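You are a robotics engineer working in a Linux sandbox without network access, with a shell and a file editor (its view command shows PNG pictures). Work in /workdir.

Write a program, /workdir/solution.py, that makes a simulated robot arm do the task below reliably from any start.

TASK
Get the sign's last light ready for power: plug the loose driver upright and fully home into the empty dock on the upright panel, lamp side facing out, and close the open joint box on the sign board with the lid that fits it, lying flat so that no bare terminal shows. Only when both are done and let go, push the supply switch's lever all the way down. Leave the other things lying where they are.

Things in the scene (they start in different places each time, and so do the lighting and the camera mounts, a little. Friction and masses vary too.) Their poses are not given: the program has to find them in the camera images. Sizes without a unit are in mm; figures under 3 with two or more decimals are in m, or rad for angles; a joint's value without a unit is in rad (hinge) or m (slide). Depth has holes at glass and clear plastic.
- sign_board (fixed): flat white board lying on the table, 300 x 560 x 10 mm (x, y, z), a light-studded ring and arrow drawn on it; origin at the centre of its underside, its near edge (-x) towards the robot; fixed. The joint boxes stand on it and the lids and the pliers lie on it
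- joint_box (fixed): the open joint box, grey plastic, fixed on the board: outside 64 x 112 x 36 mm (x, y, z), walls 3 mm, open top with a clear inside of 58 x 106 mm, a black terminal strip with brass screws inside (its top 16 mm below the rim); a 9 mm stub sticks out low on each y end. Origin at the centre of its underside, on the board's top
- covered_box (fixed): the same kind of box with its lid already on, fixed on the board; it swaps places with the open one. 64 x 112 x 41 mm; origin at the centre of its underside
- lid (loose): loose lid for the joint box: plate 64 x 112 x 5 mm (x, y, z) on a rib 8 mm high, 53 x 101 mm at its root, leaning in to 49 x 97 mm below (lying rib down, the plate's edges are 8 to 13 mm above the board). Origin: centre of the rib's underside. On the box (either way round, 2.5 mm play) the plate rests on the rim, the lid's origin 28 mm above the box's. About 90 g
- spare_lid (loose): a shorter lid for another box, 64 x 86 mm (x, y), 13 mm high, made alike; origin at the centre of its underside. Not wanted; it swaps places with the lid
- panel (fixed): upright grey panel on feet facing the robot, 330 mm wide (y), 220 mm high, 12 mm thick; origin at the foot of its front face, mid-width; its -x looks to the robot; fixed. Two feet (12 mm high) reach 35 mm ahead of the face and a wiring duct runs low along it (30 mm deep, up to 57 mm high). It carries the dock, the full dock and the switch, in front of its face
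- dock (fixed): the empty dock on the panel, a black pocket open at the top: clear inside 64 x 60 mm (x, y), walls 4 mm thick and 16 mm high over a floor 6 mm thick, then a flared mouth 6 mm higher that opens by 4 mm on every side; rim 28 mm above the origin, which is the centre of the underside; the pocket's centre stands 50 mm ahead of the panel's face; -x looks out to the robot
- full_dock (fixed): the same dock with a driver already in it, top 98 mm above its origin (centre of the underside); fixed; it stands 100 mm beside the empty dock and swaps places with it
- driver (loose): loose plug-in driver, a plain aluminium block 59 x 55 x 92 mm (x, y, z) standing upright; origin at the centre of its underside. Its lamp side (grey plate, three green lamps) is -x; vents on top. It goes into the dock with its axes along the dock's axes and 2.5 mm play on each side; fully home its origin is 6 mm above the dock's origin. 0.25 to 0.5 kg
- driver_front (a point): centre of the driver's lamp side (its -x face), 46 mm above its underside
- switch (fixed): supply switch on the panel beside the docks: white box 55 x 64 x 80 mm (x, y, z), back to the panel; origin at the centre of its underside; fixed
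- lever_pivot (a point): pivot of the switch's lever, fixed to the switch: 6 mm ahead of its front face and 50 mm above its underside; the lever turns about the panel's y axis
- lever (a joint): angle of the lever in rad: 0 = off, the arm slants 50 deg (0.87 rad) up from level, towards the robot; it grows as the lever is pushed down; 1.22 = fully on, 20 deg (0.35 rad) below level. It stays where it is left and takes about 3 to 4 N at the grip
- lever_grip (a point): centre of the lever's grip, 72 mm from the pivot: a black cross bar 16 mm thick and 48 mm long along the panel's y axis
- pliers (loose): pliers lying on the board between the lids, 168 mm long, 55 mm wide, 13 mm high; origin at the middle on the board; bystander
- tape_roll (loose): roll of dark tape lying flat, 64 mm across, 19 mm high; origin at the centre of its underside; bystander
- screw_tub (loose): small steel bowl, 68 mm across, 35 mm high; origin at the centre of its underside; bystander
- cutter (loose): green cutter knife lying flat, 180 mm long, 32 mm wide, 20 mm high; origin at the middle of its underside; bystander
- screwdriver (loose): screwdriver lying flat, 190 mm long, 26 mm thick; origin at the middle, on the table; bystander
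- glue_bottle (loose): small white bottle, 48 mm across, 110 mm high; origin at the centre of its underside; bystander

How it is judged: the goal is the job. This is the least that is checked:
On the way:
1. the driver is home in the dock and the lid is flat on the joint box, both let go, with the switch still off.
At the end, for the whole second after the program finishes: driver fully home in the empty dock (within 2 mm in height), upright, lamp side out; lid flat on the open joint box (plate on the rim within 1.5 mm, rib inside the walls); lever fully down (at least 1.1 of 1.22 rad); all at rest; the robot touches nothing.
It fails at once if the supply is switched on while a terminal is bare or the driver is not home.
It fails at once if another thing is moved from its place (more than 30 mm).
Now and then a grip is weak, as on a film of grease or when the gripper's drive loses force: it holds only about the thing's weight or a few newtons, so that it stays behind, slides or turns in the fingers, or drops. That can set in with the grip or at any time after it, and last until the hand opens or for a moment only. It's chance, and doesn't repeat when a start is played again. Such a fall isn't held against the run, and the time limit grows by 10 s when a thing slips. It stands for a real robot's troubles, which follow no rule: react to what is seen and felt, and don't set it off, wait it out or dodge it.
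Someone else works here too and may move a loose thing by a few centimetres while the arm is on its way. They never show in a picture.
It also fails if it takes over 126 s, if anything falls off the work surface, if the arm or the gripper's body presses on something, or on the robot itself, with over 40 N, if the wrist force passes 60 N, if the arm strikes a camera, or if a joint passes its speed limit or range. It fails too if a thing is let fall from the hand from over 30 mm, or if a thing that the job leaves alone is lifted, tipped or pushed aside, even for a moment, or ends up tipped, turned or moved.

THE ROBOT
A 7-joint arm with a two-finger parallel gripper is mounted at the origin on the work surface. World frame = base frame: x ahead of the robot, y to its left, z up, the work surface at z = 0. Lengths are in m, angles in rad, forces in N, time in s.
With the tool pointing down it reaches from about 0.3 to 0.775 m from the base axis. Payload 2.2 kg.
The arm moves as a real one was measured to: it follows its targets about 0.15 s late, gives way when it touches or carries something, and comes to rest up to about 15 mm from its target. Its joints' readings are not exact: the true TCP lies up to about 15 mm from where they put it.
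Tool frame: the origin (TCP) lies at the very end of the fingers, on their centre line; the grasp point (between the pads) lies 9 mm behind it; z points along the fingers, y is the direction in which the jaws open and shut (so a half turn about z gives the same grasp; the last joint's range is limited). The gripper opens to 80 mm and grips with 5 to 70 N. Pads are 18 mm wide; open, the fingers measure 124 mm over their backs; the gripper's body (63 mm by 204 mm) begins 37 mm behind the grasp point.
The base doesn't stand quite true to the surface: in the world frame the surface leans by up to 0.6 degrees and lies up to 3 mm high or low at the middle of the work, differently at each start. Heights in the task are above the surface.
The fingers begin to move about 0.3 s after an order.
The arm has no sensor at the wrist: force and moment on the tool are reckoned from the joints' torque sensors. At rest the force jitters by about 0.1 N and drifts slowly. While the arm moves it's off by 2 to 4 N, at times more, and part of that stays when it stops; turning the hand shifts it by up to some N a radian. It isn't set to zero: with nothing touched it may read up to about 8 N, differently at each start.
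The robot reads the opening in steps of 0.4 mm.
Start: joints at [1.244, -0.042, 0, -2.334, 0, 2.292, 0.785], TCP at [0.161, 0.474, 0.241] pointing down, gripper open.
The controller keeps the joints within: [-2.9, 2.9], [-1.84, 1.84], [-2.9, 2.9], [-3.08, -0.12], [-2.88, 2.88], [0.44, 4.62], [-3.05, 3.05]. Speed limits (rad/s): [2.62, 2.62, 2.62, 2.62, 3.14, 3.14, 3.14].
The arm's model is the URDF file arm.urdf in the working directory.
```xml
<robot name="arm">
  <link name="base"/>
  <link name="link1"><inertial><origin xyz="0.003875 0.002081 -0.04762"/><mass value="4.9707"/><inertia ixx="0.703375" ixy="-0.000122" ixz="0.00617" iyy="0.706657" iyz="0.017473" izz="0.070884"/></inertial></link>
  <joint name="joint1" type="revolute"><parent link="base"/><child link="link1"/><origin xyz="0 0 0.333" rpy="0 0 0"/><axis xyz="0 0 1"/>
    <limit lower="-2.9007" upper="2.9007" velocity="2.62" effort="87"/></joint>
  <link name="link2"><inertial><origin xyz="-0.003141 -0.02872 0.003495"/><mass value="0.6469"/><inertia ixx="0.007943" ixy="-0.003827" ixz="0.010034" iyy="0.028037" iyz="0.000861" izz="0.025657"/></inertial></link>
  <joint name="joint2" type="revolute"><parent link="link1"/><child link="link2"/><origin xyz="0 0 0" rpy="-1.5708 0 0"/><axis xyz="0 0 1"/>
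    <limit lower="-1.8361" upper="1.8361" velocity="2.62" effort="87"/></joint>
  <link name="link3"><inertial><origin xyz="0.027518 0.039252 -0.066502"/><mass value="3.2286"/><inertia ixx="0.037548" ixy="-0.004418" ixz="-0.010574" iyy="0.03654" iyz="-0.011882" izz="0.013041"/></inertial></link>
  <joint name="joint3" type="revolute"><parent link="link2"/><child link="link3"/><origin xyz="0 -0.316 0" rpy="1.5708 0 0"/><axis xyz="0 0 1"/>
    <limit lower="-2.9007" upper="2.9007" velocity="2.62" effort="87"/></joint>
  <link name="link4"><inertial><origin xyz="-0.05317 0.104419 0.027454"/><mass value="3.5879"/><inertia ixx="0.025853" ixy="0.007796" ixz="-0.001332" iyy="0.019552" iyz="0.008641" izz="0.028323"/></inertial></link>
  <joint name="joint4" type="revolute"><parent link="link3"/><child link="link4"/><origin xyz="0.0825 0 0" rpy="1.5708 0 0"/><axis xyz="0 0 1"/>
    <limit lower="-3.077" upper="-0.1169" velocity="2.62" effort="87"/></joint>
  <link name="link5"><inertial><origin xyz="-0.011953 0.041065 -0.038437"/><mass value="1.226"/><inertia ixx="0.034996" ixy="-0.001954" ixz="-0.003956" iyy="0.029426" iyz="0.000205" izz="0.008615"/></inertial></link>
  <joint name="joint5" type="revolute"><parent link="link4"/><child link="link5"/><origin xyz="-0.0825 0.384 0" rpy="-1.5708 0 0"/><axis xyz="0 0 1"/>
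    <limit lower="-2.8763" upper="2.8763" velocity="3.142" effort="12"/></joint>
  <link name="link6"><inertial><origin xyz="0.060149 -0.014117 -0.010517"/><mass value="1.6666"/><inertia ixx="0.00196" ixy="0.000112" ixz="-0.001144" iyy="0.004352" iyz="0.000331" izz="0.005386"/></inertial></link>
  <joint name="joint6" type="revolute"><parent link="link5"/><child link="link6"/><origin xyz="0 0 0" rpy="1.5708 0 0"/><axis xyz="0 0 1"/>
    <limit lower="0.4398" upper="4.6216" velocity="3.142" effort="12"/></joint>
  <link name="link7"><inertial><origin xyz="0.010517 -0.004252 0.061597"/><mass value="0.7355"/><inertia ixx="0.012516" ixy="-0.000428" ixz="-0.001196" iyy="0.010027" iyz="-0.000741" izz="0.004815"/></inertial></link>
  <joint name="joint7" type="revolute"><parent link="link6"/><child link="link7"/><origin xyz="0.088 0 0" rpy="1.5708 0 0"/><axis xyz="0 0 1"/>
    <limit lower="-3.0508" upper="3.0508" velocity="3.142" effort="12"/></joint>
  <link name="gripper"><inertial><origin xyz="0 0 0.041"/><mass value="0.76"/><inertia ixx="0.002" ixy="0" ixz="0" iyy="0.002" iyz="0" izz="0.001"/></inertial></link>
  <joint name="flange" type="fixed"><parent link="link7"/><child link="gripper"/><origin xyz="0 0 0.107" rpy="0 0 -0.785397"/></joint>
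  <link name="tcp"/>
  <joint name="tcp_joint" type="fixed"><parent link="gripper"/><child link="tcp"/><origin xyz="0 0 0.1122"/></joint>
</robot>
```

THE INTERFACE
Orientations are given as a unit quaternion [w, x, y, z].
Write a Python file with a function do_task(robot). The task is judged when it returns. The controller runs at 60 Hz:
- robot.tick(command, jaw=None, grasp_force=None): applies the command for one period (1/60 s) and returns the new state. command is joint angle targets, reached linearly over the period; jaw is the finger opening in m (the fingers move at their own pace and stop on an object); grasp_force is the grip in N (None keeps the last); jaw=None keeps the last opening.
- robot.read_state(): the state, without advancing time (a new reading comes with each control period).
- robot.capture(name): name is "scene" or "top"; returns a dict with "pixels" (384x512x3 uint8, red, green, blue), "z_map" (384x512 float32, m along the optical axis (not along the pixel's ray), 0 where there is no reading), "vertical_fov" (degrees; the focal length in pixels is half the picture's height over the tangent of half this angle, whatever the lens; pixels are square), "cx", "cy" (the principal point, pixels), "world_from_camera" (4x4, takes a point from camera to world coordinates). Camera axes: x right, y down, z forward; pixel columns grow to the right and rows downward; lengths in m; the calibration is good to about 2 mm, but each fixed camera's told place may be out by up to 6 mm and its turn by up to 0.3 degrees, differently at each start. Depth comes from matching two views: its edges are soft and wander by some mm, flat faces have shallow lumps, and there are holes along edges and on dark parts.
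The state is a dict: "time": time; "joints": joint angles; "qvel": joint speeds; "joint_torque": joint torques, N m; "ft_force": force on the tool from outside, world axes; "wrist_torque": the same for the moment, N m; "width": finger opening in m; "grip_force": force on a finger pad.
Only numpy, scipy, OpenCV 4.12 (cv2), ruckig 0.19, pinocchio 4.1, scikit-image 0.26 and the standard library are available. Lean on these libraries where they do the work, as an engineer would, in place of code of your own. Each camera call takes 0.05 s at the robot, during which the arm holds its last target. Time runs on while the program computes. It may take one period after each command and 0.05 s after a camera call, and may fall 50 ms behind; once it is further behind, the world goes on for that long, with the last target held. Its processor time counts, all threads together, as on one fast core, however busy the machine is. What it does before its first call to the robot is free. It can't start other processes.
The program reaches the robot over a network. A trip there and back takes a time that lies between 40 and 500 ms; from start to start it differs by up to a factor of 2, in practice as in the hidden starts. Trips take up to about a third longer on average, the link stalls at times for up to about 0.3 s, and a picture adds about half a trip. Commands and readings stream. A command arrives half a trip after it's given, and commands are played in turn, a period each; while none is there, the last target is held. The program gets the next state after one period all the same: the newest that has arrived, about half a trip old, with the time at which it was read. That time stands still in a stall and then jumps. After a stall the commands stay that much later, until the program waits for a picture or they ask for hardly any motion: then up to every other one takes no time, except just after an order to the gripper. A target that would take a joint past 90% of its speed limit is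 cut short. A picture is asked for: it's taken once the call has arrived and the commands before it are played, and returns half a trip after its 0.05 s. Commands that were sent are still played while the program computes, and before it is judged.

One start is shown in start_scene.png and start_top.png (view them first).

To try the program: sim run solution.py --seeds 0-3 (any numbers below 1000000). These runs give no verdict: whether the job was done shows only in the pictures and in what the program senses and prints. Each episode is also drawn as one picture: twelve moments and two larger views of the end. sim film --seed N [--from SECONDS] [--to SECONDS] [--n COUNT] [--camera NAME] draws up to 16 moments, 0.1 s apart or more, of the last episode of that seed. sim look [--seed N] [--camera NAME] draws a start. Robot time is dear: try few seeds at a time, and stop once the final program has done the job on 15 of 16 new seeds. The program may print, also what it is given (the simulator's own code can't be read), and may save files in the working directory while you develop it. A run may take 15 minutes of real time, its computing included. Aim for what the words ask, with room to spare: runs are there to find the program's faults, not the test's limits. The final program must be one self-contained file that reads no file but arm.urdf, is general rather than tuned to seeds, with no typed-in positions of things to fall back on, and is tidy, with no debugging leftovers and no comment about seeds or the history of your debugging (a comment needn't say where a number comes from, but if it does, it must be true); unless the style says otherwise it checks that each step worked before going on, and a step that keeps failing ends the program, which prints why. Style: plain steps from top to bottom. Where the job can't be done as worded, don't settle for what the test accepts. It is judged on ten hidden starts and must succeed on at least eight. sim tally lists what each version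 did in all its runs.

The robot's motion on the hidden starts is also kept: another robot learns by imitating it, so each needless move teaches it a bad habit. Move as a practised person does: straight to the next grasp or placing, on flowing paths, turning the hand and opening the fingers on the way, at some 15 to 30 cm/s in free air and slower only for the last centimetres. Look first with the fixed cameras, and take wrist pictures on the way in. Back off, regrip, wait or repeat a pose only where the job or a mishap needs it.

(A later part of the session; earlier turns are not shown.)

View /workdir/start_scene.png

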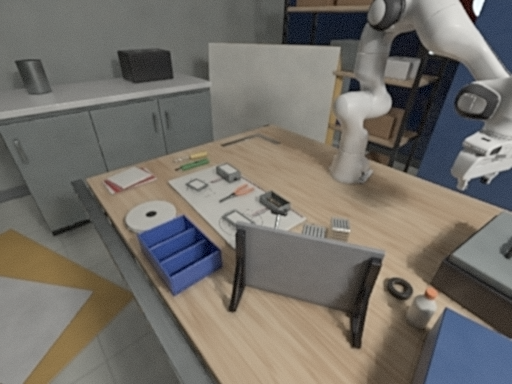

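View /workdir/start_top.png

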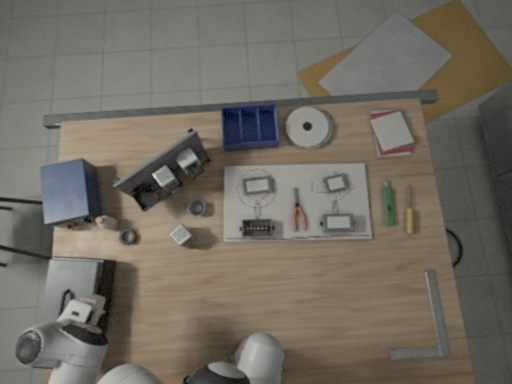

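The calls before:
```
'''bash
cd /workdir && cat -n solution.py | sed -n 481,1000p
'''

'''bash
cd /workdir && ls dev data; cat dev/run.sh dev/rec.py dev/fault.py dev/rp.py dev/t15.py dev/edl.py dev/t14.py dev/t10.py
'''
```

```text
   481	        self.driver = required(find_vents([top, scene], *standing), "driver")
   482	        docked = required(find_vents([top, scene], DRIVER_HEIGHT + 0.08, PANEL_TOP - 0.015), "full dock")
   483	        self.fixtures = [(LID, self.cover), (SPARE_LID, self.spare), (VENTS, docked)]
   484	        self.panel = find_panel(scene, docked)
   485	        self.dock = find_empty_dock(top, self.panel, docked)
   486	        self.pivot = find_pivot(top, self.panel, docked)
   487	
   488	    def lookalikes(self):
   489	        """Corners of the faces that look like the driver's or the lid's, to leave them out of pictures."""
   490	        return [apply(T, rectangle(0, 0, *pattern.size)) for pattern, T in self.fixtures]
   491	
   492	    def find_driver(self, top, scene):
   493	        """The loose driver, standing anywhere."""
   494	        for low in np.arange(DRIVER_HEIGHT - 0.012, PANEL_TOP, 0.015):
   495	            T = find_vents([top, scene], low, low + 0.024, self.lookalikes())
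   496	            if T is not None:
   497	                return T
   498	        raise StepFailed("the driver is not to be seen standing")
   499	
   500	    def find_lid(self, top, scene):
   501	        """The lid, lying label up on or about the board, level or not."""
   502	        found = locate([top], LID, flat_at(self.board, BOX_RIM), np.add(BOARD_SPAN, 0.06), HALF_TURN, self.lookalikes(),
   503	                       step=0.004, heights=(LID_TOP - 0.004, COVER_TOP + 0.03))
   504	        T = required(found, "lid")[0]
   505	        for _ in range(2):
   506	            a, b, c = fit_plane(top.inside(T, (-0.022, -0.045, -0.04), (0.022, 0.045, 0.04)), (0.02, 0.005))
   507	            ray = apply(inv(T), top.camera[:3, 3])
   508	            T = refine([top], LID, T @ pose(ray / ray[2] * c, (b, -a, 0)))[0]
   509	        if abs(T[2, 3] - LID_TOP) < 0.003:
   510	            return flat_at(T, LID_TOP)
   511	        return T if T[:2, 0] @ T[:2, 3] > 0 else T @ planar(0, 0, 0, np.pi)
   512	
   513	    def views(self):
   514	        shots = {name: self.robot.capture(name) for name in ("scene", "top")}
   515	        return [View(shots[name], self.corrections[name]) for name in ("top", "scene")]
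   516	
   517	
   518	# ---------------------------------------------------------------------------- the arm
   519	
   520	MODEL = pin.buildModelFromUrdf("arm.urdf")
   521	DATA = MODEL.createData()
   522	TCP = MODEL.getFrameId("tcp")
   523	FLANGE = MODEL.getFrameId("gripper")
   524	
   525	# The arm behaves as springs and dampers, at the joints and at the flange, against dry friction.
   526	JOINT_SPRING = np.diag([40.0, 30, 50, 25, 35, 25, 10])
   527	JOINT_DAMPER = np.diag([5.1, 6.6, 4.5, 5.6, 3.0, 1.9, 1.0])
   528	FLANGE_SPRING = np.repeat([680.0, 10], 3)
   529	FLANGE_DAMPER = np.repeat([38.0, 1.6], 3)
   530	FRICTION = np.array([0.72, 0.66, 0.65, 0.68, 0.68, 0.78, 0.36])
   531	FRICTION_MIDDLE = np.array([0, 0, 0, 0, 0, 0, 0.07])
   532	SAG = 0.04                                      # share of its own weight that the arm leaves to the springs
   533	
   534	CAP = pose((-0.0055, 0, -0.2943), (0, -0.22, 0))       # the dark cap on the wrist, from the TCP with joint 7 at pi/4
   535	CAP_RADIUS = 0.0326
   536	HAND_SIDE = np.array([0.0164, 0, -0.068])        # spots on the hand's body, in the tool frame
   537	HAND_EDGE = np.array([0.0170, 0, -0.048])
   538	HAND_END = np.array([0.0195, 0.098, -0.064])
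   539	JOINT_OFFSETS = np.array([-1, 6, 3, 3, 20, -47, 23]) / 1000     # true angle less reading, on average
   540	JOINT_SPREAD = np.array([3, 5, 3, 4, 5, 7]) / 1000
   541	FAST, NEAR, SLOW = 0.28, 0.14, 0.03             # m/s
   542	
   543	
   544	def forward(q):
   545	    pin.framesForwardKinematics(MODEL, DATA, q)
   546	    return DATA.oMf[TCP].homogeneous
   547	
   548	
   549	def jacobian(q, frame):
   550	    return pin.computeFrameJacobian(MODEL, DATA, q, frame, pin.LOCAL_WORLD_ALIGNED)
   551	
   552	
   553	def stiffness(q):
   554	    J = jacobian(q, FLANGE)
   555	    return JOINT_SPRING + J.T * FLANGE_SPRING @ J
   556	
   557	
   558	def find_cap(top, T):
   559	    """Centre of the wrist cap near pose T: roughly from depth, then from its dark outline."""
   560	    points = top.inside(T, (-0.055, -0.055, -0.03), (0.055, 0.055, 0.03))
   561	    if len(points) < 150:
   562	        return None
   563	    points = points[points[:, 2] < np.percentile(points[:, 2], 20) + 0.008]
   564	    T = T @ pose((*points[:, :2].mean(0), np.median(points[:, 2])))
   565	    angles = np.linspace(0, 2 * np.pi, 48, endpoint=False)
   566	    spokes = np.c_[np.cos(angles), np.sin(angles), 0 * angles]
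   567	    radii = CAP_RADIUS + np.arange(-0.01, 0.01, 0.00025)
   568	    for _ in range(3):
   569	        points = top.inside(T, (-0.017, -0.017, -0.02), (0.017, 0.017, 0.02))
   570	        if len(points) < 20:
   571	            return None
   572	        T = T @ pose((0, 0, np.median(points[:, 2])))
   573	        rise = ndimage.gaussian_filter1d(top.sample(top.grey, apply(T, spokes[:, None] * radii[:, None])), 4, order=1)
   574	        edge, weight = radii[rise.argmax(1)], np.sqrt(rise.max(1).clip(0) / rise.max())
   575	        x, y, radius = least_squares(lambda c: weight * (spokes[:, :2] @ c[:2] + c[2] - edge), [0, 0, CAP_RADIUS],
   576	                                     loss="cauchy", f_scale=0.0005).x
   577	        T = T @ pose((x, y, 0))
   578	    return T[:3, 3] if abs(radius - CAP_RADIUS) < 0.002 else None
   579	
   580	
   581	def find_hand(scene, T):
   582	    """The hand's flat side in depth, and its lower edge and far end in colour, near tool pose T.
   583	
   584	    Each find is (a spot on the tool, a point it is seen level with, along which direction / error).
   585	    """
   586	    towards = apply(inv(T), scene.camera[:3, 3])
   587	    side, far = np.sign(towards[0]), -np.sign(towards[1])
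   588	    spot = HAND_SIDE * (side, 1, 1)
   589	    points = scene.inside(T, spot - (0.02, 0.07, 0.009), spot + (0.02, 0.07, 0.009))
   590	    if len(points) < 40 or abs(towards[0]) < 0.6 * abs(towards[1]):
   591	        return []
   592	    finds = [(spot, apply(T, np.r_[np.median(points[:, 0]), spot[1:]]), T[:3, 0] / 0.001)]
   593	    T = T @ pose((np.median(points[:, 0]) - spot[0], 0, 0))
   594	    across = np.arange(-0.012, 0.012, 0.00025)
   595	    for spot, along, length, out, error in ((HAND_EDGE * (side, 1, 1), 1, 0.160, 2, 0.0010),
   596	                                            (HAND_END * (side, far, 1), 2, 0.014, 1, 0.0015)):
   597	        grid = spot + across[:, None] * np.eye(3)[out] + np.linspace(-0.5, 0.5, 24)[:, None, None] * length * np.eye(3)[along]
   598	        rgb = scene.sample(scene.rgb, apply(T, grid))
   599	        tint = rgb - 0.85 * rgb.mean(2, keepdims=True)       # highlights and shadows count for little
   600	        change = np.linalg.norm(ndimage.gaussian_filter(tint, (3, 8, 0), order=(0, 1, 0)), axis=2)
   601	        seen = apply(T, spot + np.median(across[change.argmax(1)]) * np.eye(3)[out])
   602	        normal = np.cross(seen - scene.camera[:3, 3], T[:3, along])
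   603	        finds.append((spot, seen, normal / np.linalg.norm(normal) / error))
   604	    return finds
   605	
   606	
   607	def timing(distance, speed):
   608	    """Share of a jerk-limited move done at each tick, and the number of ticks it takes to brake."""
   609	    move = InputParameter(1)
   610	    move.current_position, move.target_position = [0.0], [distance]
   611	    move.max_velocity, move.max_acceleration, move.max_jerk = [speed], [0.8], [4.0]
   612	    trajectory = Trajectory(1)
   613	    Ruckig(1).calculate(move, trajectory)
   614	    done = np.array([trajectory.at_time(t)[0][0] for t in np.arange(DT, trajectory.duration + DT, DT)]) / distance
   615	    pace = np.diff(done, prepend=0)
   616	    return done, len(done) - np.flatnonzero(pace > 0.99 * pace.max())[-1]
   617	
   618	
   619	def to_vector(T):
   620	    return np.r_[T[:3, 3], Rotation.from_matrix((T @ DOWN)[:3, :3]).as_euler("ZYX")]
   621	
   622	
   623	def to_pose(vector):
   624	    return pose(vector[:3], (0, 0, vector[3])) @ pose(turn=(0, vector[4], 0)) @ pose(turn=(vector[5], 0, 0)) @ DOWN
   625	
   626	
   627	class Arm:
   628	    """Moves the tool in the table frame, and calibrates itself against the top camera."""
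   629	
   630	    def __init__(self, robot, cameras):
   631	        self.robot, self.cameras = robot, cameras
   632	        self.state = robot.read_state()
   633	        self.q = self.state["joints"].copy()         # where the joints' readings should be
   634	        self.speed = np.zeros(7)
   635	        self.sliding = np.zeros(7)                   # which way each joint last moved, -1 to 1
   636	        self.trim = np.zeros(7)                      # torque that the model misses
   637	        self.load = self.wanted_load = 0.0           # N of weight on the tool
   638	        self.jaw, self.grip = JAW_OPEN, 20.0
   639	        self.holding = None                          # width of the thing in the hand
   640	        self.sightings = []                          # (readings, spot on the tool, where it was seen, weights)
   641	        self.errors = np.zeros(12)
   642	        self.base, self.offsets = self.calibration(self.errors)
   643	
   644	    def calibration(self, errors):
   645	        """Base pose and joint offsets for camera shift, camera turn and joint errors in standard deviations."""
   646	        camera = self.cameras.top_position
   647	        base = pose(camera + errors[:3] * 0.004, errors[3:6] * 0.0025) @ pose(-camera) @ self.cameras.corrections["top"]
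   648	        return base, JOINT_OFFSETS + np.r_[errors[6:] * JOINT_SPREAD, 0]
   649	
   650	    def tool_at(self, q):
   651	        return self.base @ forward(q + self.offsets)
   652	
   653	    def tool(self):
   654	        """Where the tool is, by the newest reading."""
   655	        return self.tool_at(self.state["joints"])
   656	
   657	    def bodies(self):
   658	        """Corners of the hand's body and of each finger, to leave them out of pictures."""
   659	        T, half = self.tool(), self.state["width"] / 2
   660	        body = [(side * x, y, z) for side in (-1, 1) for x, z in ((0.018, -0.046), (0.032, -0.11)) for y in (-0.102, 0.102)]
   661	        fingers = [[(x, side * (half + y), z) for x in (-0.01, 0.01) for y, z in ((0, 0), (0.01, 0), (0, -0.046), (0.024, -0.046))]
   662	                   for side in (-1, 1)]
   663	        return [apply(T, np.array(corners)) for corners in (body, *fingers)]
   664	
   665	    def tick(self, q):
   666	        """Command the target that makes the arm's springs hold the joints at q."""
   667	        step = q - self.q
   668	        speed = step / DT
   669	        self.sliding += (np.sign(step) - self.sliding) * np.minimum(np.abs(step) / 0.0005, 0.3)
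   670	        self.load += np.clip(self.wanted_load - self.load, -0.25, 0.25)
   671	        J = jacobian(q, FLANGE)
   672	        gravity = pin.computeGeneralizedGravity(MODEL, DATA, q).copy()
   673	        inertia = pin.rnea(MODEL, DATA, q, speed, (speed - self.speed) / DT) - gravity
   674	        torque = (FRICTION_MIDDLE + FRICTION * self.sliding + SAG * gravity + self.trim + inertia + J[2] * self.load
   675	                  + JOINT_DAMPER @ speed + J.T @ (FLANGE_DAMPER * (J @ speed)))
   676	        self.q, self.speed = q, speed
   677	        self.state = self.robot.tick(q + np.linalg.solve(stiffness(q), torque), jaw=self.jaw, grasp_force=self.grip)
   678	
   679	    def reach(self, T):
   680	        """Joint readings that put the tool at T, close to the present ones; joint 3 stays as it is."""
   681	        goal, q, free = inv(self.base) @ T, self.q + self.offsets, [0, 1, 3, 4, 5, 6]
   682	        for _ in range(3):
   683	            now = forward(q)
   684	            error = np.r_[goal[:3, 3] - now[:3, 3], pin.log3(goal[:3, :3] @ now[:3, :3].T)]
   685	            q[free] += np.linalg.solve(jacobian(q, TCP)[:, free], error)
   686	        if np.any(np.abs(q - self.offsets - self.q) > 0.035) or np.any(q < MODEL.lowerPositionLimit + 0.05) \
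   687	                or np.any(q > MODEL.upperPositionLimit - 0.05):
   688	            raise StepFailed("the way leads out of the arm's reach")
   689	        return q - self.offsets
   690	
   691	    def move(self, *legs, close_before_end=None):
   692	        """Flow through (pose, speed) legs: each leg sets off as the one before it brakes."""
   693	        start = last = to_vector(self.tool_at(self.q))
   694	        heading = self.q[0] - self.q[6] + np.pi / 4      # the tool's yaw, counting whole turns
   695	        start[3] = heading + wrap(start[3] - heading)
   696	        pieces, end, braking = [], 0, 0
   697	        for T, speed in legs:
   698	            goal = to_vector(T)
   699	            bearing = np.arctan2(goal[1], goal[0]) + np.pi / 4
   700	            goal[3] = bearing + wrap(goal[3] - bearing)
   701	            change, last = goal - last, goal
   702	            done, brakes = timing(max(np.linalg.norm(change[:3]), 0.2 * np.linalg.norm(change[3:]), 1e-4), speed)
   703	            begin = end - min(braking, len(done) // 2)
   704	            pieces.append((begin + 1 + np.arange(len(done)), done, change))
   705	            end, braking = begin + len(done), brakes
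   706	        clock, pace = 0.0, 1.0
   707	        while clock < end and pace > 0:
   708	            if pace < 1 or self.has_slipped():
   709	                pace -= 0.04
   710	            clock += max(pace, 0)
   711	            if close_before_end is not None and (end - clock) * DT < close_before_end:
   712	                self.jaw = 0.0
   713	            vector = start + sum(np.interp(clock, ticks, done, left=0) * change for ticks, done, change in pieces)
   714	            self.tick(self.reach(to_pose(vector)))
   715	        self.check_hold()
   716	
   717	    def has_slipped(self):
   718	        return self.holding is not None and self.state["width"] < self.holding - 0.008
   719	
   720	    def check_hold(self):
   721	        if self.has_slipped():
   722	            raise Mishap("it slipped out of the hand")
   723	
   724	    def wait(self, seconds):
   725	        for _ in range(round(seconds / DT)):
   726	            self.tick(self.q)
   727	
   728	    def wait_until(self, condition, limit):
   729	        """Hold still until the condition has held for a few fresh readings; False if it never does."""
   730	        count = 0
   731	        for _ in range(round(limit / DT)):
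   732	            before = self.state
   733	            self.tick(self.q)
   734	            if self.state["time"] > before["time"]:
   735	                count = count + 1 if condition(before, self.state) else 0
   736	            if count >= 4:
   737	                return True
   738	        return False
   739	
   740	    def settle(self):
   741	        """Wait until the readings show the end of the last move."""
   742	        self.wait(0.8 * self.cameras.delay)
   743	        self.wait_until(lambda _, now: np.abs(now["qvel"]).max() < 0.02, 1.5)
   744	
   745	    def accept_place(self):
   746	        """Take the place where the arm has come to rest in free air as the start of the next move."""
   747	        self.trim += stiffness(self.q) @ (self.q - self.state["joints"])
   748	        self.q = self.state["joints"].copy()
   749	
   750	    def recalibrate(self, sightings):
   751	        self.sightings += sightings
   752	
   753	        def residual(errors):
   754	            base, offsets = self.calibration(errors)
   755	            return np.concatenate([errors] + [weights @ (apply(base @ forward(q + offsets), spot) - seen)
   756	                                              for q, spot, seen, weights in self.sightings])
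   757	
   758	        self.errors = least_squares(residual, self.errors, loss="soft_l1", f_scale=2, ftol=1e-3).x
   759	        self.base, self.offsets = self.calibration(self.errors)
   760	
   761	    def look(self):
   762	        """Take both pictures where the arm stands, and refit the calibration: (top, scene)."""
   763	        self.wait(0.05)
   764	        top, scene = self.cameras.views()
   765	        self.state = self.robot.read_state()
   766	        self.accept_place()
   767	        q = np.r_[self.q[:6], np.pi / 4]
   768	        cap = find_cap(top, self.tool_at(q) @ CAP)
   769	        if cap is not None:
   770	            self.recalibrate([(q, CAP[:3, 3], cap, np.diag(1 / np.array([0.0007, 0.0007, 0.0013])))])
   771	        self.recalibrate([(self.q, spot, seen, weight[None]) for spot, seen, weight in find_hand(scene, self.tool())])
   772	        self.check_hold()
   773	        return top, scene
   774	
   775	    def finish_closing(self, width):
   776	        """Wait for the closing fingers to stop on a thing of this width."""
   777	        self.wait_until(lambda before, now: now["width"] < JAW_OPEN - 0.003 and abs(now["width"] - before["width"]) < 1e-4
   778	                        and (now["grip_force"] > 0.2 or now["width"] < width), 2.5)
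   779	        if abs(self.state["width"] - width) > 0.003:
   780	            raise Mishap("the fingers did not close on it")
   781	        self.holding = width
   782	
   783	    def open_hand(self):
   784	        width, self.holding = self.state["width"], None
   785	        self.jaw, self.wanted_load = JAW_OPEN, 0.0
   786	        self.q, self.trim = self.state["joints"].copy(), np.zeros(7)     # stop pressing
   787	        if not self.wait_until(lambda _, now: now["width"] > min(width + 0.003, JAW_OPEN - 0.002), 3.0):
   788	            raise StepFailed("the hand does not open")
   789	
   790	
   791	# ---------------------------------------------------------------------------- the job
   792	
   793	CLEAR = PANEL_TOP + 0.015            # fingertip height for passing the docks and the lever
   794	TRIES = 4
   795	NUDGES = ((0, 0), (0, 0), (0.004, 0), (-0.004, 0), (0, 0.004), (0, -0.004))
   796	
   797	
   798	@dataclass
   799	class Part:
   800	    """A loose thing and how it is handled; its poses are those of its top face."""
   801	    name: str
   802	    pattern: Pattern
   803	    grasp: np.ndarray                # the tool's pose from the top face
   804	    width: float                     # between the pads
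   805	    force: float                     # of the grip, N
   806	    weight: float                    # N
   807	    hover: float                     # of the fingertips over the top face, for the last look
   808	    doubt: tuple                     # of its place in the hand, along its own axes
   809	    span: tuple                      # how far to look for it in the hand
   810	    depth: float                     # how far it sinks into its seat
   811	    slack: float                     # how far above its seat it may seem to be when it is in
   812	
   813	
   814	DRIVER = Part("driver", VENTS, pose((0, 0, -0.027)) @ DOWN, width=0.055, force=60, weight=3.7, hover=0.045,
   815	              doubt=(0.002, 0.002, 0.001), span=(0.015, 0.0044), depth=DOCK_DEPTH, slack=0.007)
   816	BOX_LID = Part("lid", LID, planar(0, 0, -0.0058, np.pi / 2) @ DOWN, width=0.064, force=40, weight=0.9, hover=0.07,
   817	               doubt=(0.0013, 0.0013, 0.001), span=(0.006, 0.015), depth=0.008, slack=0.004)
   818	
   819	
   820	def at_height(T, height):
   821	    return raised(T, height - T[2, 3])
   822	
   823	
   824	def travel(arm, goal, rise=0.0, **options):
   825	    """Go to a pose after rising off what lies below, keeping high where the way passes the panel."""
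   826	    start = arm.tool_at(arm.q)
   827	    first, change = to_vector(start), to_vector(goal) - to_vector(start)
   828	    change[3] = wrap(change[3])
   829	    shares = np.linspace(0, 1, 41)
   830	    line = apply(inv(arm.cameras.pivot), first[:3] + shares[:, None] * change[:3])
   831	    close = shares[(line[:, 0] > -0.115) & (line[:, 1] > -0.10)]
   832	    ways = [raised(start, rise)] if rise and 0 not in close else []
   833	    ways += [at_height(to_pose(first + share * change), CLEAR) for share in sorted({*close[:1], *close[-1:]})]
   834	    arm.move(*[(T, FAST) for T in ways if np.linalg.norm((T - goal)[:3, 3]) > 0.01], (goal, FAST), **options)
   835	
   836	
   837	def pick(arm, part, T, rise):
   838	    """Go over the part, see whether it is still there, and grip it. Returns its pose in the hand."""
   839	    above = -part.grasp[2, 3]
   840	    travel(arm, raised(T @ part.grasp, above + part.hover), rise)
   841	    top, scene = arm.look()
   842	    found = locate([scene, top], part.pattern, T, 0.06, np.arange(-4, 5) * 0.11, arm.bodies() + arm.cameras.lookalikes(),
   843	                   step=0.002 if part.pattern.stripes else 0.003, heights=(T[2, 3] - 0.008, np.inf))
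   844	    if found is None:
   845	        raise Mishap("it is no longer where it was")
   846	    moved = inv(T) @ found[0]
   847	    print(part.name, 'moved', moved[:3, 3] * 1000, np.degrees(yaw_of(moved)).round(1))
   848	    if np.linalg.norm(moved[:2, 3]) > 0.003 or abs(yaw_of(moved)) > 0.08:
   849	        T = found[0]
   850	    arm.grip = part.force
   851	    arm.move((raised(T @ part.grasp, above + 0.008), NEAR), (T @ part.grasp, 0.07), close_before_end=0.2)
   852	    arm.finish_closing(part.width)
   853	    arm.wanted_load = part.weight
   854	    held = inv(part.grasp)                           # the jaws centre and square it; the rest is as it was caught
   855	    held[[0, 2], 3] = (inv(arm.tool()) @ T)[[0, 2], 3]
   856	    print('held', (inv(arm.tool()) @ T)[:3, 3] * 1000, arm.state['grip_force'])
   857	    return held
   858	
   859	
   860	def look_in_hand(arm, part, held):
   861	    """The part's pose in the hand, corrected by the scene camera."""
   862	    seen = measure_shift(arm.look()[1], part.pattern, arm.tool() @ held, part.span, arm.bodies())
   863	    if seen is None:
   864	        print('not seen in hand')
   865	        return held
   866	    shift, misfit = solve_shift([seen, np.c_[np.diag(1 / np.array(part.doubt)), np.zeros(3)]])
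   867	    print('in hand', shift * 1000, round(misfit, 1), solve_shift([seen])[0] * 1000)
   868	    if misfit > 20:                                  # it has slid in the fingers: go by the picture alone
   869	        shift = solve_shift([seen])[0]
   870	    return held @ pose(shift)
   871	
   872	
   873	def place(arm, part, held, seat):
   874	    """Carry the part over its seat, look at it, press it home and let go."""
   875	    for nudge in NUDGES:
   876	        over = raised(seat @ inv(held), part.depth + 0.024)
   877	        here = arm.tool_at(arm.q)
   878	        arm.move((at_height(here, max(over[2, 3], here[2, 3])), FAST), (over, FAST))
   879	        held = look_in_hand(arm, part, held)
   880	        home = seat @ pose((*nudge, 0)) @ inv(held)
   881	        arm.move((raised(home, part.depth + 0.004), NEAR), (raised(home, -0.005), SLOW))
   882	        arm.settle()
   883	        arm.check_hold()
   884	        proud = (arm.tool() @ held)[2, 3] - seat[2, 3]
   885	        print('placed', (inv(seat) @ arm.tool() @ held)[:3, 3] * 1000)
   886	        if proud < part.slack:
   887	            arm.open_hand()
   888	            return
   889	        print(f"The {part.name} stops {proud * 1000:.0f} mm short of its seat; trying again.")
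   890	    raise StepFailed(f"the {part.name} does not go into its seat")
   891	
   892	
   893	def is_seated(views, part, seat, bodies):
   894	    """Whether the pictures show the part down in its seat."""
   895	    seen = [measure_shift(view, part.pattern, seat, 0.012, bodies) for view in views]
   896	    seen = [equations for equations in seen if equations is not None]
   897	    if not seen:
   898	        return False
   899	    shift = solve_shift(seen)[0]
   900	    print(part.name, 'seated', len(seen), shift * 1000)
   901	    return np.abs(shift[:2]).max() < part.slack + 0.001 and shift[2] < 0.7 * part.slack
   902	
   903	
   904	def find_anew(arm, part):
   905	    """Let go, move out of the top camera's way and find the part wherever it lies. Returns (pose, views)."""
   906	    arm.open_hand()
   907	    x, y = arm.tool()[:2, 3]
   908	    bearing = min(max(np.arctan2(y, x), 0) + 0.7, 1.2) if part is DRIVER else 0.7
   909	    travel(arm, planar(0, 0, 0, bearing) @ pose((0.42, 0, CLEAR)) @ DOWN, rise=0.07)
   910	    views = arm.look()
   911	    return (arm.cameras.find_driver if part is DRIVER else arm.cameras.find_lid)(*views), views
   912	
   913	
   914	def fit_part(arm, part, T, seat, rise=0.0):
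   915	    """Move a part from pose T (None if unknown) into its seat."""
   916	    for _ in range(TRIES):
   917	        if T is None:
   918	            T, views = find_anew(arm, part)
   919	            if is_seated(views, part, seat, arm.bodies()):
   920	                return
   921	            rise = 0.0
   922	        try:
   923	            place(arm, part, pick(arm, part, T, rise), seat)
   924	            return
   925	        except Mishap as mishap:
   926	            print(f"Lost the {part.name}: {mishap}.")
   927	            T = None
   928	    raise StepFailed(f"lost the {part.name} {TRIES} times")
   929	
   930	
   931	def on_lever(pivot, slant):
   932	    """Tool pose with the shut fingertips on top of the lever's bar, a little to the pivot's side."""
   933	    return pivot @ pose((0.003 - LEVER_LENGTH * np.cos(slant), 0, LEVER_LENGTH * np.sin(slant) + BAR_RADIUS)) @ DOWN
   934	
   935	
   936	def check_work(arm, cameras):
   937	    """Go over the lever and see from there that both parts are in; fit again any that is not."""
   938	    for _ in range(TRIES):
   939	        travel(arm, at_height(on_lever(cameras.pivot, LEVER_OFF), CLEAR), rise=0.05, close_before_end=1.0)
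   940	        views = arm.look()
   941	        for part, seat in ((DRIVER, cameras.dock), (BOX_LID, cameras.box)):
   942	            if not is_seated(views, part, seat, arm.bodies()):
   943	                print(f"The {part.name} does not look seated.")
   944	                fit_part(arm, part, None, seat)
   945	                break
   946	        else:
   947	            return
   948	    raise StepFailed("the driver and the lid do not stay seated, so the supply stays off")
   949	
   950	
   951	def switch_on(arm, pivot):
   952	    """Push the lever along its arc until its end stop is felt, and draw back."""
   953	    off, on = on_lever(pivot, LEVER_OFF), on_lever(pivot, LEVER_ON)
   954	    for _ in range(TRIES):
   955	        free = arm.state["ft_force"][2]
   956	        arc = [(on_lever(pivot, slant), 0.07) for slant in np.linspace(LEVER_OFF, LEVER_ON, 5)[1:]]
   957	        arm.move((off, 0.1), *arc, (raised(on, -0.014), 0.05))
   958	        arm.settle()
   959	        short, push = arm.tool()[2, 3] - on[2, 3], arm.state["ft_force"][2] - free
   960	        print('lever', (inv(on) @ arm.tool())[:3, 3] * 1000, push)
   961	        away = on @ pose((-0.03, 0, -0.04))
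   962	        arm.move((raised(on, 0.01), NEAR), (away, NEAR))
   963	        if short < 0.008 and push > 6:
   964	            return
   965	        print("The lever's end stop was not felt; trying again.")
   966	        arm.move((at_height(away, CLEAR), FAST), (at_height(off, CLEAR), FAST))
   967	        arm.look()
   968	    raise StepFailed("the lever does not go all the way down")
   969	
   970	
   971	def do_task(robot):
   972	    try:
   973	        cameras = Cameras(robot)
   974	        arm = Arm(robot, cameras)
   975	        fit_part(arm, DRIVER, cameras.driver, cameras.dock)
   976	        fit_part(arm, BOX_LID, cameras.lid, cameras.box, rise=0.07)
   977	        check_work(arm, cameras)
   978	        switch_on(arm, cameras.pivot)
   979	        arm.settle()
   980	        print("Done: driver home, lid on, supply switched on.")
   981	    except StepFailed as failure:
   982	        print(f"Stopped: {failure}.")
```

```text
data:
O.pkl
e0.pkl
e1.pkl
f25.pkl
f26.pkl
f27.pkl
f28.pkl
l0.pkl
l1.pkl
r0.pkl
r1.pkl
r10.pkl
r11.pkl
r12.pkl
r13.pkl
r14.pkl
r15.pkl
r16.pkl
r17.pkl
r18.pkl
r19.pkl
r2.pkl
r20.pkl
r21.pkl
r22.pkl
r23.pkl
r24.pkl
r3.pkl
r4.pkl
r5.pkl
r6.pkl
r7.pkl
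r8.pkl
r9.pkl
s0.pkl
s1.pkl
s10.pkl
s11.pkl
s12.pkl
s13.pkl
s14.pkl
s15.pkl
s2.pkl
s3.pkl
s4.pkl
s5.pkl
s6.pkl
s7.pkl
s8.pkl
s9.pkl
t5.pkl
t6.pkl
t7.pkl
t8.pkl
t9.pkl

dev:
batch.py
dyn.py
dyn2.py
dyn3.py
dyn4.py
dyn5.py
ed1.py
ed2.py
ed3.py
ed4.py
ed5.py
ed6.py
edge.py
edl.py
ex1.py
fault.json
fault.py
fr.py
geo.py
grab.py
hand.py
lamp.py
m.py
noise.py
per0.py
pl.py
plot.py
rec.py
rp.py
run.sh
t1.py
t10.py
t11.py
t12.py
t13.py
t14.py
t15.py
t2.py
t3.py
t4.py
t5.py
t6.py
t7.py
t8.py
t9.py
touch.py
vis.py
#!/bin/bash
# usage: run.sh prog seeds prefix
sim run $1 --seeds $2 $4 | tee /tmp/last.txt
awk -v p=$3 '/^seed /{s=$2; sub(":","",s)} /SAVED/{system("mv " $2 " /workdir/data/" p s ".pkl")}' /tmp/last.txt
import sys,pickle,time,traceback,numpy as np
sys.path.insert(0,'/workdir')
import solution as S
np.set_printoptions(precision=1,suppress=True,linewidth=200)
class Rec:
    def __init__(s,r):s.r=r;s.log=[];s.shots=[];s.arm=None;s.looks=[]
    def read_state(s):return s.r.read_state()
    def tick(s,c,jaw=None,grasp_force=None):
        st=s.r.tick(c,jaw=jaw,grasp_force=grasp_force);a=s.arm
        s.log.append((c.copy(),st,a.q.copy(),jaw,a.load));return st
    def capture(s,n):
        c=s.r.capture(n);s.shots.append((n,c,s.r.read_state(),len(s.log)));return c
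def do_task(robot):
    r=Rec(robot);i0=S.Arm.__init__;l0=S.Arm.look
    def init(a,*x):r.arm=a;i0(a,*x)
    def look(a,*x,**k):
        q=a.q.copy();T=a.tool_at(q);n=len(a.sightings);b=a.base,a.offsets
        try:return l0(a,*x,**k)
        finally:
            T1=b[0]@S.forward(a.q+b[1]);T2=a.tool();r.looks.append((len(r.shots),a.base.copy(),a.offsets.copy(),a.q.copy()))
            print('   look t=%.1f'%a.state['time'],'track',(T1-T)[:3,3]*1000,'cal',(T2-T1)[:3,3]*1000,len(a.sightings)-n,a.offsets*1000)
    S.Arm.__init__=init;S.Arm.look=look
    try:getattr(S,'job',S.do_task)(r) if 0 else S.do_task(r)
    except Exception:traceback.print_exc(file=sys.stdout)
    r.capture('top');r.capture('scene')
    name='/workdir/data/g_%d.pkl'%time.time_ns()
    pickle.dump(dict(log=r.log,shots=r.shots,looks=r.looks),open(name,'wb')); print('SAVED',name)
import sys,json;sys.path[:0]=['/workdir','/workdir/dev']
import rec,solution as S,numpy as np
cfg=json.load(open('/workdir/dev/fault.json'))
t0=rec.Rec.tick;st=dict(n=0,done=False)
def tick(s,c,jaw=None,grasp_force=None):
    a=s.arm
    if not st['done'] and a.holding==cfg.get('width'):
        st['n']+=1
        if 'k' not in st: st['k']=int(np.random.default_rng().integers(*cfg['at']));print('FAULT at',st['k'])
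    if 'k' in st and st['n']>=st['k'] and not st['done']:
        st['m']=st.get('m',0)+1;jaw=cfg['width']+cfg.get('gap',.002)
        if st['m']>cfg.get('len',25):st['done']=True
    return t0(s,c,jaw,grasp_force)
if 'width' in cfg:rec.Rec.tick=tick
if 'off' in cfg:
    l0=S.look_in_hand;cnt={}
    def lk(arm,part,held):
        h=l0(arm,part,held);cnt[part.name]=cnt.get(part.name,0)+1
        if cnt[part.name]==1:
            d=np.random.default_rng().choice(4);o=np.array([(1,0),(-1,0),(0,1),(0,-1)][d])*cfg['off'][part.name];print('OFFSET',o*1000);h=h@S.pose((*o,0))
        return h
    S.look_in_hand=lk
do_task=rec.do_task
import pickle,numpy as np,sys,cv2
sys.path.insert(0,'.');from solution import *
np.set_printoptions(precision=1,suppress=True,linewidth=200)
class R:
    def __init__(s,shots):s.shots=shots;s.i=0;s.st=shots[0][2]
    def capture(s,n):
        m,c,s.st,_=s.shots[s.i];assert m==n;s.i+=1;return c
    def read_state(s):return s.st
    def tick(s,*a,**k):return s.st
def replay(name):
    d=pickle.load(open(f'data/{name}.pkl','rb'));r=R(d['shots']);c=Cameras(r);a=Arm(r,c);a.d=d
    for k in range(len(d['looks'])):
        a.holding=None;top,sc=a.look();yield k,c,a,top,sc
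def crop(v,p,z=10,w=51,h=41):
    u=np.round(v.project(p));im=cv2.resize(cv2.getRectSubPix((v.rgb[...,::-1]*1.2).clip(0,255).astype(np.uint8),(w,h),tuple(u)),None,fx=z,fy=z,interpolation=cv2.INTER_CUBIC)
    def draw(T,rects,col=(0,0,255)):
        for r in rects:cv2.polylines(im,[((v.project(apply(T,rectangle(*r)))-u+(w/2,h/2))*z).astype(np.int32)],True,col)
    return im,draw
def sheet(ims,n,name='pics/m.png'):
    ims=ims+[ims[0]*0]*(-len(ims)%n);cv2.imwrite(name,np.vstack([np.hstack(ims[i:i+n]) for i in range(0,len(ims),n)]))
import sys,glob;sys.path.insert(0,'dev');from rp import *;import solution as S
o=S.search;L=[]
def se(*a,**k):
    r=o(*a,**k)
    if a[1] is VENTS:L.append('%.2f(%.0f)'%(r[0],np.degrees(yaw_of(r[1]))))
    return r
S.search=se
def tint(v,T,sg):
    y,z=np.meshgrid(np.linspace(-.016,.016,9),np.linspace(-.02,-.05,9));P=apply(T,np.dstack([0*y+sg*.0295,y,z]))
    ok=v.sample(v.hidden(T[2,3],margin=5),P,cv2.INTER_NEAREST)==0;c=v.sample(v.rgb,P)[ok]
    tab=v.rgb[(abs(v.height)<.004)&(np.linalg.norm(v.points[...,:2]-T[:2,3],axis=2)<.25)];w=lambda c:np.median(np.log((c[:,0]+1)/(c[:,2]+1)))
    lab=v.sample(v.rgb,apply(cam.cover,np.dstack([y,y.T,0*y]))).reshape(-1,3)
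    return ok.sum(),round(float((w(c)-w(lab))/(w(tab)-w(lab))),2) if ok.sum()>5 else None
for n in sys.argv[1:]:
    L.clear()
    if n[0]=='s':
        d=pickle.load(open(f'data/{n}.pkl','rb'));sh=[(k,d[k][0],d['s'],0) for k in('top','scene')]
    else:
        sh=pickle.load(open(f'data/{n}.pkl','rb'))['shots']
        if n[0]=='l':sh=sh[-2:]
    try:cam=Cameras(R(sh))
    except StepFailed as e:print(n,e,L);continue
    print(n,tint(View(sh[1][1],cam.corrections['scene']),cam.driver,1),*L)
s=open('solution.py').read()
def rep(a,b):
    global s
    assert s.count(a)==1,(s.count(a),a)
    s=s.replace(a,b)
def between(a,b,new):
    global s
    i=s.index(a);j=s.index(b,i) if b else len(s);s=s[:i]+new+s[j:]
def save():open('solution.py','w').write(s)
import sys;sys.path.insert(0,'dev');from rp import *
ims=[]
for n in sys.argv[1:]:
    d=pickle.load(open(f'data/{n}.pkl','rb'));top,sc=[View(s[1],levelling(d['shots'][i][1])) for i,s in enumerate(d['shots'][-2:])]
    ims+=[crop(top,np.array([.52,.27,.05]),5,101,91)[0],crop(sc,np.array([.48,.27,.1]),5,101,91)[0]]
    print(n,[(T[:3,3]*1000,round(a*1000),round(b*1000)) for T,a,b in plateaus(top,.08,.102)],[(T[:3,3]*1000,round(a*1000),round(b*1000)) for T,a,b in plateaus(top,.045,.07)if T[1,3]>.1])
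sheet(ims,4)
import sys;sys.path.insert(0,'dev');from rp import *;import solution as S
class R2:
    def __init__(s,d):s.d=d
    def capture(s,n):return s.d[n][0]
    def read_state(s):return s.d['s']
o=S.search;L=[]
def se(*a,**k):
    r=o(*a,**k);L.append('%s%d:%.2f'%({id(LID):'L',id(SPARE_LID):'S',id(VENTS):'V',id(OPENING):'O',id(SCREWS):'W'}[id(a[1])],len(a[0]),r[0]));return r
S.search=se
for s in range(int(sys.argv[1]),int(sys.argv[2])):
    L.clear()
    try:c=Cameras(R2(pickle.load(open(f'data/s{s}.pkl','rb'))))
    except StepFailed as e:print(e)
    print(s,*L)
```

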